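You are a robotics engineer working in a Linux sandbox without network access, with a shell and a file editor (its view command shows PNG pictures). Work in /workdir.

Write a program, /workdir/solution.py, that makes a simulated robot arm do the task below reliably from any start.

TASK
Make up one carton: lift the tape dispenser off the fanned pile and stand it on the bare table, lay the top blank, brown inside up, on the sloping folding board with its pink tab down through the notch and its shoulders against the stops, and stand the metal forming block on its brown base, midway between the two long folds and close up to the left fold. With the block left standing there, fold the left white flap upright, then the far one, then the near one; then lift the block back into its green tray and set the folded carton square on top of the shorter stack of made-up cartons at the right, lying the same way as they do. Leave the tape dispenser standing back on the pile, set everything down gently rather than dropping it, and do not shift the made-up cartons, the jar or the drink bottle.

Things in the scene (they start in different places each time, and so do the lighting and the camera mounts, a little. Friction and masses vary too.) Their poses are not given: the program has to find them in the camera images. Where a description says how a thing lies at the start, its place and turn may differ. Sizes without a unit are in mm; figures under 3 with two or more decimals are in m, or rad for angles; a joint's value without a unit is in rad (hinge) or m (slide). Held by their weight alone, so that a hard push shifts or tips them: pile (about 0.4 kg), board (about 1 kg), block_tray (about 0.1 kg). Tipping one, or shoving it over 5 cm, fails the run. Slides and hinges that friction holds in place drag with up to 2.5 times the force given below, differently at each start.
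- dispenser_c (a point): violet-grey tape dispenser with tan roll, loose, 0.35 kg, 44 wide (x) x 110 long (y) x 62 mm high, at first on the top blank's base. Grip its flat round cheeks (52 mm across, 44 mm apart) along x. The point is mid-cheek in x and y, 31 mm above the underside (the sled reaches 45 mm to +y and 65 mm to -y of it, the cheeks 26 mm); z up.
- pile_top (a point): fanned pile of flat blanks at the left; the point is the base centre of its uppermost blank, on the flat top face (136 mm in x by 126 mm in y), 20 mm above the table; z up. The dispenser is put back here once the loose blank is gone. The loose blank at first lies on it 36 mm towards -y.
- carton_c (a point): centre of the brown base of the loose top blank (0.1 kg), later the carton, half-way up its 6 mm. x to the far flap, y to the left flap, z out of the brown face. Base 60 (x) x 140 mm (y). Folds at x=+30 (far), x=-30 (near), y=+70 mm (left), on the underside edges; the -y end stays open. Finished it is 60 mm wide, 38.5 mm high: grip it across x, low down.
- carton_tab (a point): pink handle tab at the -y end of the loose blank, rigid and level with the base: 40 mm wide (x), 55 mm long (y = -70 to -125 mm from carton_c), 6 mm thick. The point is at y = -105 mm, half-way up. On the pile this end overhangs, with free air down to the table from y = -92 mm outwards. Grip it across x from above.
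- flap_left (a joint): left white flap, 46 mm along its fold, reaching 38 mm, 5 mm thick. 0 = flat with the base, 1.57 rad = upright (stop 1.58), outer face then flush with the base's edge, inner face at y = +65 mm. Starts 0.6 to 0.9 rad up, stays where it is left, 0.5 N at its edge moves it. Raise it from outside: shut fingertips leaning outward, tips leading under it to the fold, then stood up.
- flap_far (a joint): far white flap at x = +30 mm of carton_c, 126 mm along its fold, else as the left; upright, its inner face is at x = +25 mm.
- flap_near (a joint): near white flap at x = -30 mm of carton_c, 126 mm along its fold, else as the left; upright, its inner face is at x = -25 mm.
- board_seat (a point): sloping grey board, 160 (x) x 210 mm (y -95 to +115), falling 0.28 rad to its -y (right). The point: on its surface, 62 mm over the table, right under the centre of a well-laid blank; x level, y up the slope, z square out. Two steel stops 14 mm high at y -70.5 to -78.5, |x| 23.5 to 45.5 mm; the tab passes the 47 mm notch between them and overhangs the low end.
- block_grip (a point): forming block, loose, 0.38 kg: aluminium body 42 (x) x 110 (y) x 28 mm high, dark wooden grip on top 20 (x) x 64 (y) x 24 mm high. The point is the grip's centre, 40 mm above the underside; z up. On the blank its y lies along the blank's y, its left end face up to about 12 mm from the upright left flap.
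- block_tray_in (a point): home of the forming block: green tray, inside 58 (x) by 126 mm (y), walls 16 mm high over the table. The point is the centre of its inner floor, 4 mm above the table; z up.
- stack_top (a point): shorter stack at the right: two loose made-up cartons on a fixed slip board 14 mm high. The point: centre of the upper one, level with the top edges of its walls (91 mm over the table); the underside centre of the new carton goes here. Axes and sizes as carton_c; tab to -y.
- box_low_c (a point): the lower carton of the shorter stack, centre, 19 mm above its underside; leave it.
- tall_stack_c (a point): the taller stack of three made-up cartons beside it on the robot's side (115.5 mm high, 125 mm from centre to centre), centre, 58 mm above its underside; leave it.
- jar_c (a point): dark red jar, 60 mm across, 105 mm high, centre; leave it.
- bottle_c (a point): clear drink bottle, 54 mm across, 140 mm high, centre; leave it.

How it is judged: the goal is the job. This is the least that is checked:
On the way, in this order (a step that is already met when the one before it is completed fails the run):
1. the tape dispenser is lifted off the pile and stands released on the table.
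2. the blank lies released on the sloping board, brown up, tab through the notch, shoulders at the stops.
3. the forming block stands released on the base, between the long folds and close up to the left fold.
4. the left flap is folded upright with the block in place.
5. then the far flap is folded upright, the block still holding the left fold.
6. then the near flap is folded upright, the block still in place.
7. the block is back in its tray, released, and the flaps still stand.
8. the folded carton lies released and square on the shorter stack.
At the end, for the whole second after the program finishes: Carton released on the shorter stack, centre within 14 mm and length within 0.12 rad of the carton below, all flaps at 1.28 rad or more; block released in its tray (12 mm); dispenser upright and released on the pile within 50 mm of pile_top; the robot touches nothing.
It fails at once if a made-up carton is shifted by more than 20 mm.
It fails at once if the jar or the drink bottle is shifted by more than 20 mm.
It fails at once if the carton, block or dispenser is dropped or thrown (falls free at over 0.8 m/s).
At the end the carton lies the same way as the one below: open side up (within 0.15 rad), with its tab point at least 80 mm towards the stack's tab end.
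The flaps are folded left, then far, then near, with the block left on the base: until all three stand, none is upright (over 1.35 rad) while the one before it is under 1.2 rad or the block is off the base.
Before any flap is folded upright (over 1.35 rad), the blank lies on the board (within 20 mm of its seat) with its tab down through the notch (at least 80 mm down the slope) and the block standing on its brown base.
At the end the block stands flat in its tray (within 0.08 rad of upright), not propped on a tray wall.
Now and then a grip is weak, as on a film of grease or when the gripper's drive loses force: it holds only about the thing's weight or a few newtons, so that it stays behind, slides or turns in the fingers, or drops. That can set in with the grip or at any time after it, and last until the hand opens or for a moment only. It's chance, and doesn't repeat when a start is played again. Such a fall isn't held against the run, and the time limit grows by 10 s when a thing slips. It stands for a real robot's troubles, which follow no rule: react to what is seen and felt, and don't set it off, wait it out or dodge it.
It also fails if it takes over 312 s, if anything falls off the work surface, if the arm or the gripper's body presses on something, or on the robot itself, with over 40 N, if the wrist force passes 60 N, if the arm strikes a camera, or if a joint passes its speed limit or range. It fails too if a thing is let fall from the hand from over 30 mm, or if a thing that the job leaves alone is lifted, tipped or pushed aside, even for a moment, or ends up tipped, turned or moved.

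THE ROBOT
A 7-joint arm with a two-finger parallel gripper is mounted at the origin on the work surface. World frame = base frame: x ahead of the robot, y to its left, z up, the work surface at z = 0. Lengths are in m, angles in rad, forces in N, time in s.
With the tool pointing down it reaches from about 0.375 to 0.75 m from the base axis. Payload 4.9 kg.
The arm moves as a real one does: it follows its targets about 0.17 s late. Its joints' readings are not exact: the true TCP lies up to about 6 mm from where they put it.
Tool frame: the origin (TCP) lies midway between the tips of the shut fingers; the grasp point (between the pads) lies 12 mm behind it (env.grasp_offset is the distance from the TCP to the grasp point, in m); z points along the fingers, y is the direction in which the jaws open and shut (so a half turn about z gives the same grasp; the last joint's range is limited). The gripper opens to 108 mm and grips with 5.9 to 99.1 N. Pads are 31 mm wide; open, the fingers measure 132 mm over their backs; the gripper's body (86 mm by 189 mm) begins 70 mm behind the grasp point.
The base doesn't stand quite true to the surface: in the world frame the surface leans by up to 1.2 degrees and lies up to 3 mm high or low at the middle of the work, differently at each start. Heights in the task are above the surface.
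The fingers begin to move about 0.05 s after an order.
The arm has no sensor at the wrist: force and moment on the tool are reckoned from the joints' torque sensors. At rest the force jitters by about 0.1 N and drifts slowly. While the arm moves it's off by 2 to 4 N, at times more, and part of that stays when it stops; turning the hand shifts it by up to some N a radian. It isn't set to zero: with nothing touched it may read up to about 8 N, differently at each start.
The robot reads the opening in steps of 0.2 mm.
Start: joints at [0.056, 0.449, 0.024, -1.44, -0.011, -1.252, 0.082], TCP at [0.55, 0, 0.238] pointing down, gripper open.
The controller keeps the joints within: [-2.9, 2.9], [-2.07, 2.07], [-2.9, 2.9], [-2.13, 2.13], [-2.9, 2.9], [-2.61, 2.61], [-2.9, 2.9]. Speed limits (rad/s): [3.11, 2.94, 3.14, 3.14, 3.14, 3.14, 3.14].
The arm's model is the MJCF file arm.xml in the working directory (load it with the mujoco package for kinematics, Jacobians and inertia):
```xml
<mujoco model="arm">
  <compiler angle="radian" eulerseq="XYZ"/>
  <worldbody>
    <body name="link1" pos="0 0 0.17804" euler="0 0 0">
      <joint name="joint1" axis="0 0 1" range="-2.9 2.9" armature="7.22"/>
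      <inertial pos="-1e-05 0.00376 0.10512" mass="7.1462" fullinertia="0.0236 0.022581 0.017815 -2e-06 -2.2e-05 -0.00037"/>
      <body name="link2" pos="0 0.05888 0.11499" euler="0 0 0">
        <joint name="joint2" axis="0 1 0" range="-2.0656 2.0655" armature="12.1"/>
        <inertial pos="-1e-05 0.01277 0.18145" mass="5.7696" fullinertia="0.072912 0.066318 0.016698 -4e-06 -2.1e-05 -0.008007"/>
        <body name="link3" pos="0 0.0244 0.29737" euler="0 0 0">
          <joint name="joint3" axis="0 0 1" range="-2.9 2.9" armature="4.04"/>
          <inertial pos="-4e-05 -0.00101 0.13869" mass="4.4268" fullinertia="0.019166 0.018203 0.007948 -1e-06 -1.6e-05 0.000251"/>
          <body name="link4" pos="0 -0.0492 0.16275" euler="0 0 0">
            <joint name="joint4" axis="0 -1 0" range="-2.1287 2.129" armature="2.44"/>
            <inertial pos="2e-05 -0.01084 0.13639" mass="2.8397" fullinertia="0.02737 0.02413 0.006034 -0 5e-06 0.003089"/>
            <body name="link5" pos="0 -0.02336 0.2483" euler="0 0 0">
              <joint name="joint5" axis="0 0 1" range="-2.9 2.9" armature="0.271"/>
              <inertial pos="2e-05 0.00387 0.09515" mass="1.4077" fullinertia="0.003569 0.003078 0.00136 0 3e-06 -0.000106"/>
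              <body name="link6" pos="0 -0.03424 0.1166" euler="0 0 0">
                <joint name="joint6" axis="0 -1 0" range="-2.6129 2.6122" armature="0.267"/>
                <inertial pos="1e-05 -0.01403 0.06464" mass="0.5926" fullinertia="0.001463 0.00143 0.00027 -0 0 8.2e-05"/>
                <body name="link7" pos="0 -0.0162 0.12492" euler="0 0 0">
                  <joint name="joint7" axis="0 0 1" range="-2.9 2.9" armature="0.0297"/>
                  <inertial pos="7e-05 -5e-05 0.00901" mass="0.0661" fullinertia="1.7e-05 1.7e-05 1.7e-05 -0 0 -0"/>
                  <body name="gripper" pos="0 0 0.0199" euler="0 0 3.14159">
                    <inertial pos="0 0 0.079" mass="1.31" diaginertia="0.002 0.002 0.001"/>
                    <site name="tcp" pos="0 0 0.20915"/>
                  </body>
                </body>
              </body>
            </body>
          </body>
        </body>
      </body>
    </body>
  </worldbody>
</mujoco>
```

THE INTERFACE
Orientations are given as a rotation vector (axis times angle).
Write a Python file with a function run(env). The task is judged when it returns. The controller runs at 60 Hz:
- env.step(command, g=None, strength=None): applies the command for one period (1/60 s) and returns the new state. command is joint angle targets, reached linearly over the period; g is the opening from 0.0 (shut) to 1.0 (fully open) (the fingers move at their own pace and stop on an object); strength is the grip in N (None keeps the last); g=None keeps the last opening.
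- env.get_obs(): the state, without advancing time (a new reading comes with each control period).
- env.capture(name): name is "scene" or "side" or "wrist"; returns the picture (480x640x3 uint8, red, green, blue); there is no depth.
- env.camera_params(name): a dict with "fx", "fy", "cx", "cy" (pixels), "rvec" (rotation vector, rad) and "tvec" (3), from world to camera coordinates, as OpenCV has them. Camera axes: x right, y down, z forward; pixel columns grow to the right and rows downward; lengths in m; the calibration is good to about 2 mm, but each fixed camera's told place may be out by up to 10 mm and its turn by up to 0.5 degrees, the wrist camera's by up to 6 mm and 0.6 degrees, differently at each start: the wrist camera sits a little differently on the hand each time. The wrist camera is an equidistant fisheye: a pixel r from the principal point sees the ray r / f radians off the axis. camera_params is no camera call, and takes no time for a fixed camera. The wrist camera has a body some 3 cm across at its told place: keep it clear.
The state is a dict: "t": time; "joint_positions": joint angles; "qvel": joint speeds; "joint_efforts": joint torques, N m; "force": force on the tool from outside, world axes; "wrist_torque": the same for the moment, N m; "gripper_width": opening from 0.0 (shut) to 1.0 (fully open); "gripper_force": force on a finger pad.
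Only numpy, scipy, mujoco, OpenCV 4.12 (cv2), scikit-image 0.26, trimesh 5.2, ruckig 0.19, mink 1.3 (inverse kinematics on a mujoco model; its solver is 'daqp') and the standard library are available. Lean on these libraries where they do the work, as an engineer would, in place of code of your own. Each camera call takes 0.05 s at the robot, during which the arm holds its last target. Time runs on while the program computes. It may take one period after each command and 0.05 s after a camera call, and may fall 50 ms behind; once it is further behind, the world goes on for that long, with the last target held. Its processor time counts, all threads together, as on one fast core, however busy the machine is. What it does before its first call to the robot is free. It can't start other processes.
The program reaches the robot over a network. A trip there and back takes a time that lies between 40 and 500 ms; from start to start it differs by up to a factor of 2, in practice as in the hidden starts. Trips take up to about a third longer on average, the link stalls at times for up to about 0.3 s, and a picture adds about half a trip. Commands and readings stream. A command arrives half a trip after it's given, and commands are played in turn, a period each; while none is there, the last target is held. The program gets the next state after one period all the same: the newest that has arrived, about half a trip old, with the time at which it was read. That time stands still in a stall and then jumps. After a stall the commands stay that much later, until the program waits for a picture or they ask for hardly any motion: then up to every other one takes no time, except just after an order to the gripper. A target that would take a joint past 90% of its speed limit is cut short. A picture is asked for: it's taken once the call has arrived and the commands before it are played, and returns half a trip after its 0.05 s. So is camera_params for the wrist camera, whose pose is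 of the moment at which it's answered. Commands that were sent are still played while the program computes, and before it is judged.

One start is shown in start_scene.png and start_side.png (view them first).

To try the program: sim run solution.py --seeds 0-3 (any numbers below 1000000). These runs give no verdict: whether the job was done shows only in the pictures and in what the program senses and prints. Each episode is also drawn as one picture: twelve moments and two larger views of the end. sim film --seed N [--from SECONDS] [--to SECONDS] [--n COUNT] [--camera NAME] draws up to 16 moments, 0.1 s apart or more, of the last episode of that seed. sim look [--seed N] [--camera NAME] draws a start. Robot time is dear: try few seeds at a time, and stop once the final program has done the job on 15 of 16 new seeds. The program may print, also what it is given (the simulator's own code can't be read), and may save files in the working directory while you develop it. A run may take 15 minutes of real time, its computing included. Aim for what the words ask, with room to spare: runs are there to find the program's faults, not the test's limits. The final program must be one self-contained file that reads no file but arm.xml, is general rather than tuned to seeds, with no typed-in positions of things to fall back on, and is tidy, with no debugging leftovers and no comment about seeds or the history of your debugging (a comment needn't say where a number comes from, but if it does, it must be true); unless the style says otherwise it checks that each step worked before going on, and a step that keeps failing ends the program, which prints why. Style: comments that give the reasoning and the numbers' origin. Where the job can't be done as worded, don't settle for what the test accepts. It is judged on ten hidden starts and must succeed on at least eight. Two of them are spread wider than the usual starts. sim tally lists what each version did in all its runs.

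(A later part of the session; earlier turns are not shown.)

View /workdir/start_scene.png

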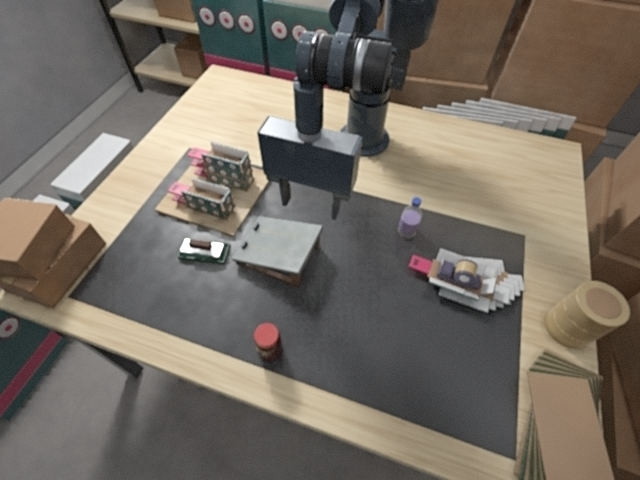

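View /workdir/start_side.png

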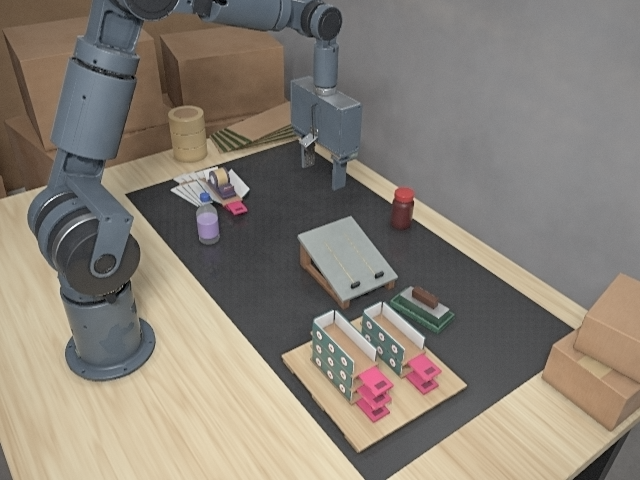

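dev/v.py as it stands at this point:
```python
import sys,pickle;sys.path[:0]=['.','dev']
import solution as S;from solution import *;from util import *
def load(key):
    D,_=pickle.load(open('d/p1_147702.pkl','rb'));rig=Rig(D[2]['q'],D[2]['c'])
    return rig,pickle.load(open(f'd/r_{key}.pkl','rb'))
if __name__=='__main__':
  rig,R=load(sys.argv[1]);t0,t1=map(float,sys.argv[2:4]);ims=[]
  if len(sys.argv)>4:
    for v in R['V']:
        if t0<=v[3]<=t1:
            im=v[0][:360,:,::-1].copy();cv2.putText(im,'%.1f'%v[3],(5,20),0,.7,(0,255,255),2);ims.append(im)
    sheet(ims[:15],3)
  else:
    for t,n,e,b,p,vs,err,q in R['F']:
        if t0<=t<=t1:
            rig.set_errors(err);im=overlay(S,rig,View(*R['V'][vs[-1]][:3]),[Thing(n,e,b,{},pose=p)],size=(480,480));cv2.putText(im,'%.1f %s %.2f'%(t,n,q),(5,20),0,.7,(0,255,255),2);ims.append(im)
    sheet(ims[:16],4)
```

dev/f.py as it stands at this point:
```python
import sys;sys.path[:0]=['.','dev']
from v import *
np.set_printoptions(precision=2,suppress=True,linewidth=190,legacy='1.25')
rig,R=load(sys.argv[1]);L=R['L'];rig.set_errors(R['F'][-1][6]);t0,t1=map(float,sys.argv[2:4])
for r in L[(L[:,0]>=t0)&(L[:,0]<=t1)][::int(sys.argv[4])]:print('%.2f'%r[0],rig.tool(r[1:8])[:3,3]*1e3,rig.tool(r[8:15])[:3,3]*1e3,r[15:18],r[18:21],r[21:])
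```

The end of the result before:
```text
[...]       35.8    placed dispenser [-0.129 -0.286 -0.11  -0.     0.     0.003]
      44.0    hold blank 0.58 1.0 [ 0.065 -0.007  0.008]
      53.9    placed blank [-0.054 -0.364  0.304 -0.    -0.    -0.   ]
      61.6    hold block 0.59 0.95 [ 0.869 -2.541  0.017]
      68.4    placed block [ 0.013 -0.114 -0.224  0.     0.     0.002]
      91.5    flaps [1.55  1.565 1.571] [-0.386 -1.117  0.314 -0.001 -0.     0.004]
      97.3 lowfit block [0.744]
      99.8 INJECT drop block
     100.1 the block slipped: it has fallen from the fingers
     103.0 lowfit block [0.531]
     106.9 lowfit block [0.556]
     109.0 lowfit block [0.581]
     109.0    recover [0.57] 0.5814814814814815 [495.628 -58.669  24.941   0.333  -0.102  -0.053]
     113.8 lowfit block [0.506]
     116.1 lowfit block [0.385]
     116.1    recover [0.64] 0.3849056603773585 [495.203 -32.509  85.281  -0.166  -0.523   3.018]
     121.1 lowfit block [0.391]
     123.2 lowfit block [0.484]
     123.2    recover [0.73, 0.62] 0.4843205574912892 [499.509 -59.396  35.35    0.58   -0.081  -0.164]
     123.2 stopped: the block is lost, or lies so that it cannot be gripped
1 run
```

```bash
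cd /workdir; python - <<'E'
import sys;sys.path[:0]=['.','dev']
from v import *
ims=[]
for k,ts in((151807,(75.9,78,81.9)),(180844,(45.1,47,51.2)),(176416,(103,105,109)),(157366,(67.8,80.3,81.5)),(157366,(88.4,89.6,177.2))):
    R=load(k)[1];ims+=[min(R['V'],key=lambda v:abs(v[3]-t))[0][:360,:,::-1] for t in ts]
sheet(ims)
E
python dev/f.py 157366 79.3 81.6 12;echo;python dev/f.py 157366 87.4 89.6 12; echo; python dev/f.py 157366 95.5 98 12
```

View /workdir/m.png

```text
79.31 [ 656.68 -221.53   42.31] [ 656.83 -221.7    42.86] [-2.17 -1.21  2.86] [ 0.28 -0.09  0.32] [36.06  0.  ]
79.52 [ 656.68 -221.53   42.31] [ 656.81 -221.7    42.72] [-2.33 -1.26  2.69] [ 0.27 -0.11  0.34] [36.06  0.  ]
79.72 [ 656.68 -221.53   42.31] [ 656.72 -221.6    42.46] [-2.15 -1.35  2.71] [ 0.27 -0.1   0.32] [35.48  0.  ]
79.91 [ 656.68 -221.53   42.31] [ 656.7  -221.57   42.35] [-2.42 -1.67  3.55] [0.24 0.08 0.31] [19.97 39.98]
80.12 [ 656.68 -221.53   42.31] [ 656.7  -221.56   42.34] [-2.47 -1.55  3.72] [0.29 0.08 0.32] [19.97 39.98]
80.49 [ 656.69 -221.67   43.31] [ 656.7  -221.57   42.34] [-2.41 -1.6   3.78] [0.28 0.09 0.32] [19.97 39.98]
80.68 [ 656.71 -222.75   50.84] [ 656.66 -221.55   42.36] [-0.65 -2.28  2.59] [ 0.07 -0.33  0.25] [19.97 39.98]
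80.88 [ 656.66 -223.6    56.85] [ 655.91 -221.18   46.89] [-2.79 -0.6  -3.18] [-0.06 -0.2   0.34] [19.97 32.25]
81.08 [ 656.66 -223.64   57.16] [ 656.89 -222.97   55.41] [-2.89 -0.08 -3.04] [-0.17 -0.31  0.32] [19.77 31.96]
81.28 [ 656.66 -223.64   57.16] [ 656.74 -223.44   56.95] [-2.24  0.29 -3.67] [-0.19 -0.41  0.3 ] [19.77 31.96]

87.42 [ 656.66 -222.54   42.  ] [ 656.82 -222.73   42.51] [-3.37 -0.21  3.3 ] [ 0.2  -0.24  0.39] [36.06  0.  ]
87.62 [ 656.66 -222.54   42.  ] [ 656.78 -222.71   42.39] [-3.37 -0.45  3.2 ] [ 0.2  -0.24  0.39] [36.06  0.  ]
87.83 [ 656.66 -222.54   42.  ] [ 656.69 -222.6    42.12] [-3.41 -0.5   3.02] [ 0.18 -0.22  0.38] [31.6  0. ]
88.03 [ 656.66 -222.54   42.  ] [ 656.68 -222.59   42.05] [-3.94 -0.61  4.03] [ 0.17 -0.1   0.41] [19.97 39.98]
88.40 [ 656.66 -222.54   42.  ] [ 656.77 -222.59   42.04] [-3.4  -0.45  3.39] [ 0.2  -0.29  0.4 ] [19.97 38.18]
88.60 [ 656.68 -222.87   44.29] [ 656.77 -222.59   42.04] [-3.44 -0.38  3.63] [ 0.2  -0.28  0.39] [19.97 38.18]
88.80 [ 656.68 -224.07   52.7 ] [ 656.41 -222.41   42.22] [-2.1  -0.73 -1.55] [ 0.   -0.31  0.3 ] [19.97 38.18]
88.97 [ 656.64 -224.65   56.81] [ 656.06 -222.36   48.01] [-3.07  0.35 -3.03] [-0.17 -0.34  0.33] [19.97 38.18]
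89.19 [ 656.64 -224.65   56.85] [ 656.86 -224.23   55.85] [-2.97 -0.22 -2.76] [-0.1  -0.38  0.36] [19.77 38.18]
89.58 [ 656.64 -224.65   56.85] [ 656.59 -224.6    56.68] [-2.35 -0.   -3.12] [-0.12 -0.39  0.31] [19.58 38.17]

95.50 [ 656.6  -225.18   41.53] [ 656.77 -225.37   42.03] [-2.48 -2.15  2.68] [ 0.4  -0.14  0.42] [36.06  0.  ]
95.70 [ 656.6  -225.18   41.53] [ 656.73 -225.35   41.91] [-2.53 -2.3   2.87] [ 0.43 -0.14  0.44] [36.06  0.  ]
95.91 [ 656.6  -225.18   41.53] [ 656.63 -225.23   41.63] [-2.31 -2.42  2.83] [ 0.45 -0.11  0.44] [31.6  0. ]
96.10 [ 656.6  -225.18   41.53] [ 656.62 -225.22   41.57] [-2.59 -2.49  3.6 ] [0.39 0.06 0.42] [19.97 39.98]
96.48 [ 656.6  -225.18   41.53] [ 656.62 -225.22   41.57] [-2.6  -2.37  3.73] [0.39 0.06 0.4 ] [19.97 39.98]
96.68 [ 656.62 -225.51   43.81] [ 656.62 -225.22   41.57] [-2.48 -2.28  3.73] [0.39 0.06 0.4 ] [19.97 39.98]
96.88 [ 656.63 -226.71   52.23] [ 656.21 -225.     41.76] [-1.81 -2.1  -2.38] [ 0.23 -0.14  0.38] [19.97 39.97]
97.08 [ 656.59 -227.29   56.34] [ 656.32 -225.29   48.82] [-2.97 -1.   -4.42] [-0.18 -0.46  0.4 ] [19.97 39.97]
97.28 [ 656.59 -227.3    56.38] [ 656.82 -226.93   55.5 ] [-3.55 -0.76 -4.29] [-0.25 -0.52  0.43] [19.97 39.97]
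97.67 [ 656.59 -227.3    56.42] [ 656.52 -227.25   56.22] [-2.94 -0.79 -4.59] [-0.24 -0.44  0.38] [19.97 39.97]
97.87 [ 656.58 -229.04   68.65] [ 656.48 -227.28   56.36] [-3.03 -0.55 -5.08] [-0.29 -0.46  0.37] [19.97 39.97]
```

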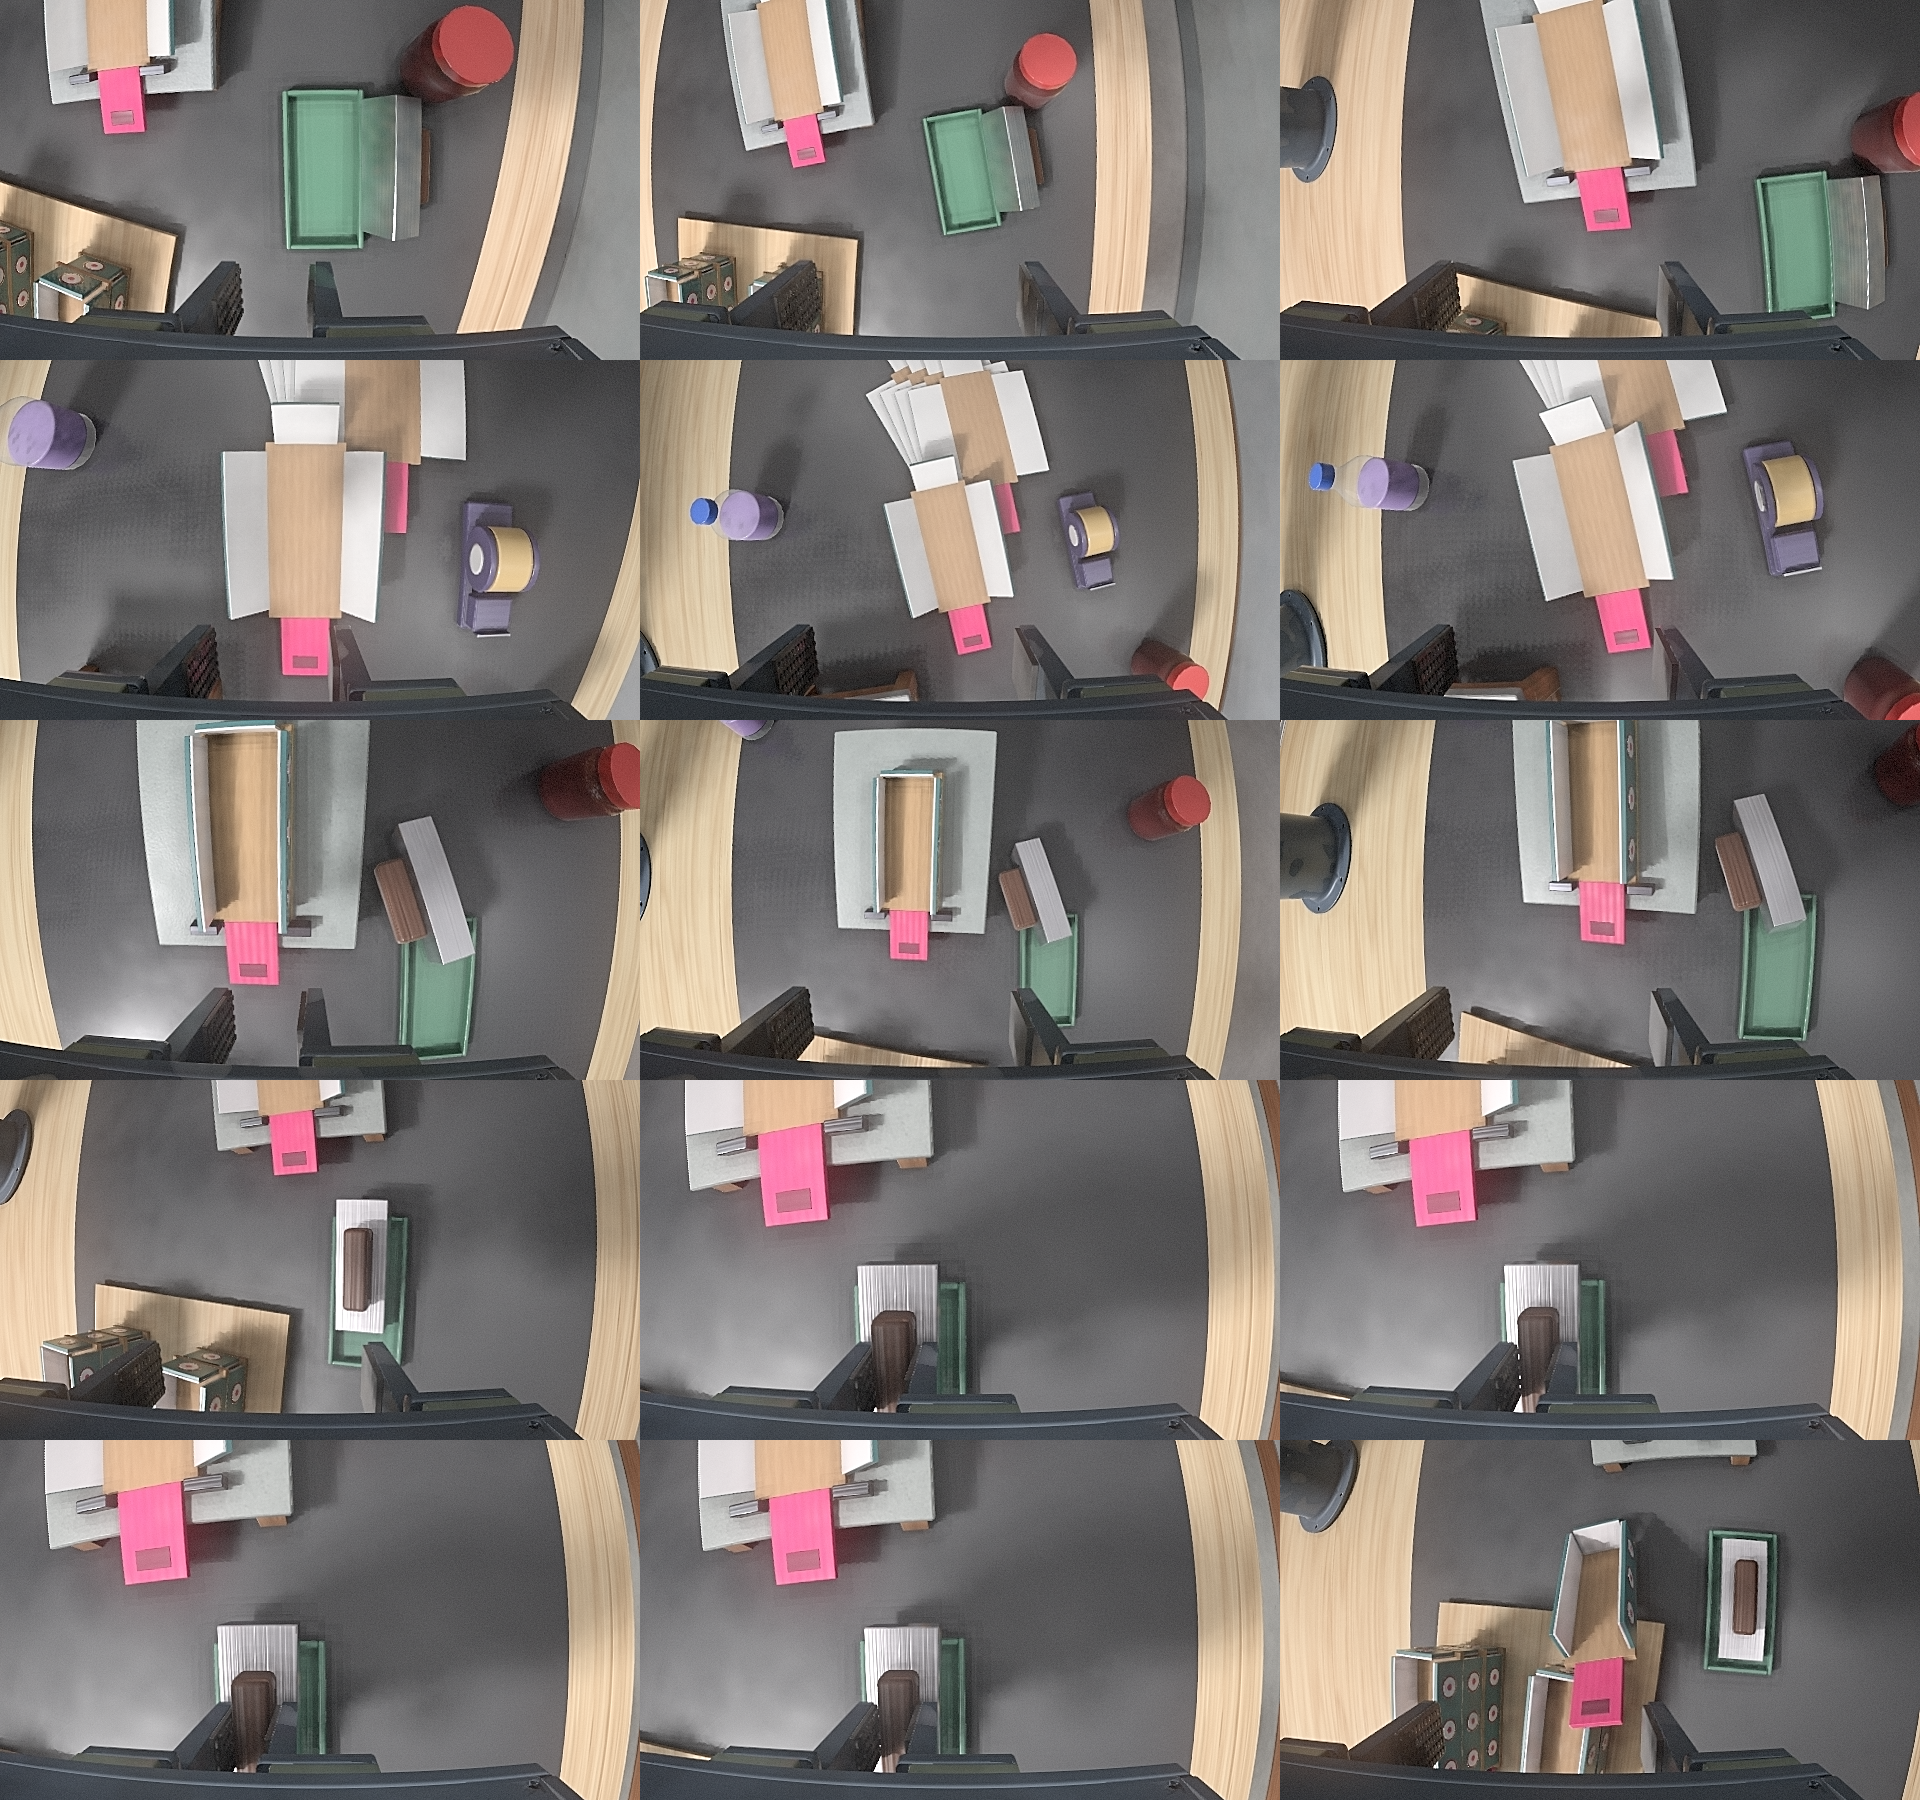

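```bash
cd /workdir; cat > dev/t8.py <<'E'
import sys;sys.path[:0]=['.','dev']
from v import *
np.set_printoptions(precision=2,suppress=True,linewidth=190,legacy='1.25')
D,_=pickle.load(open('d/p1_147702.pkl','rb'))
class Env:
    def get_obs(s):return dict(joint_positions=D[2]['q'])
    def camera_params(s,n):return D[2]['c']
J=Job(Env());_,R=load(180844);J.rig.set_errors(R['F'][-1][6])
for t in(J.board,J.tray,J.block,J.blank,J.dispenser,J.stack):t.pose=[f for f in R['F'] if f[1]==t.name][-1][4];print(t.name,offset(TABLE,t.pose))
J.stacks.pose=J.stack.pose;J.pile.pose=shift(579,283,20)@turn(z=.24)@shift(y=36);goal=J.seat@shift(y=-.5)
hand=np.r_[box_points(BODY),box_points(finger_boxes(60),.008)];tips=hand[:,2]>-.04
for h in TAB_GRIP.poses[-2:]:
    for p in(J.blank.pose@h,goal@h):print(J.arm.reaches(p@shift(z=8),p@shift(z=-70)),[(t.name,round(clearance(apply(p,hand[tips]),[t]),1),round(clearance(apply(p,hand[~tips]),[t]))) for t in J.others(J.blank)+[TABLE_TOP]])
import glob
for f in glob.glob('d/r_*'):
    R=pickle.load(open(f,'rb'));L=R['L'];print(f,[np.percentile(L[(L[:,0]>e[2])&(L[:,0]<e[2]+2),22],[0,100]).round(1).tolist() for e in R['EV'] if e[0]=='deliver' and e[3]>e[2]+3])
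E
python dev/t8.py
```

```text
board [441.46 -83.16  -0.58   0.    -0.     0.19]
tray [ 639.47 -209.27    0.45    0.      0.     -3.12]
block [ 639.04 -207.8     3.76   -0.      0.     -3.14]
blank [540.53 181.59  14.83   0.11   0.01   0.23]
dispenser [695.79 201.62  -0.13  -0.     0.     0.24]
shorter stack [ 517.2  -355.25   52.55   -0.     -0.      0.21]
True [('board', 36.9, 1), ('tray', 80.0, 80), ('block', 80.0, 80), ('dispenser', 80.0, 61), ('stacks', 80.0, 80), ('pile', 80.0, 80), ('slope', 49.8, -6), ('table', 2.7, 49)]
True [('board', 2.9, 49), ('tray', 80.0, 80), ('block', 80.0, 78), ('dispenser', 80.0, 80), ('stacks', 80.0, 30), ('pile', 80.0, 80), ('slope', 1.3, 35), ('table', 29.6, 74)]
True [('board', 36.9, 1), ('tray', 80.0, 80), ('block', 80.0, 80), ('dispenser', 80.0, 61), ('stacks', 80.0, 80), ('pile', 80.0, 80), ('slope', 49.8, -6), ('table', 2.7, 49)]
True [('board', 2.9, 49), ('tray', 80.0, 80), ('block', 80.0, 78), ('dispenser', 80.0, 80), ('stacks', 80.0, 40), ('pile', 80.0, 80), ('slope', 1.3, 35), ('table', 29.6, 74)]
d/r_187172.pkl []
d/r_180844.pkl [[35.0, 35.0]]
d/r_207110.pkl [[25.0, 25.0], [45.0, 45.0], [25.0, 25.0], [25.0, 25.0], [18.0, 18.0], [25.0, 25.0]]
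d/r_192124.pkl [[24.9, 24.9], [45.0, 45.0], [25.0, 25.0], [25.0, 25.0], [18.0, 18.0], [25.0, 25.0]]
d/r_191175.pkl [[25.0, 25.0], [45.0, 45.0], [45.0, 45.0], [25.0, 25.0], [25.0, 25.0], [18.0, 18.0], [25.0, 25.0]]
d/r_194851.pkl []
d/r_177369.pkl [[25.0, 25.0], [45.0, 45.0], [25.0, 25.0], [25.0, 25.0], [18.0, 18.0], [25.0, 25.0]]
d/r_176416.pkl [[35.0, 35.0], [45.0, 45.0], [40.0, 40.0]]
d/r_177500.pkl [[24.9, 24.9], [45.0, 45.0], [25.0, 25.0], [25.0, 25.0], [18.0, 18.0], [25.0, 25.0]]
d/r_145987.pkl [[25.0, 25.0], [45.0, 45.0], [25.0, 25.0], [25.0, 25.0]]
d/r_147702.pkl [[25.0, 25.0], [45.0, 45.0], [25.0, 25.0], [25.0, 25.0], [25.0, 25.0], [18.0, 18.3], [25.0, 25.0]]
d/r_151807.pkl [[35.0, 35.0], [45.0, 45.0]]
d/r_176361.pkl [[40.0, 40.0], [50.0, 50.0], [40.0, 40.0], [40.0, 40.0], [20.0, 20.0], [40.0, 40.0]]
d/r_188554.pkl [[25.0, 25.0], [45.0, 45.0], [25.0, 25.0], [25.0, 25.0], [18.0, 18.0], [25.0, 25.0]]
d/r_157366.pkl [[35.0, 35.0], [45.0, 45.0], [40.0, 40.0], [39.9, 40.0], [18.0, 18.0], [18.0, 18.0], [35.0, 35.0]]
d/r_158345.pkl []
d/r_220446.pkl [[25.0, 25.0], [45.0, 45.0], [25.0, 25.0], [25.0, 25.0], [18.0, 18.0], [25.0, 25.0]]
d/r_177903.pkl [[25.0, 25.0], [45.0, 45.0], [25.0, 25.0], [25.0, 25.0], [18.0, 18.0], [25.0, 25.0]]
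```

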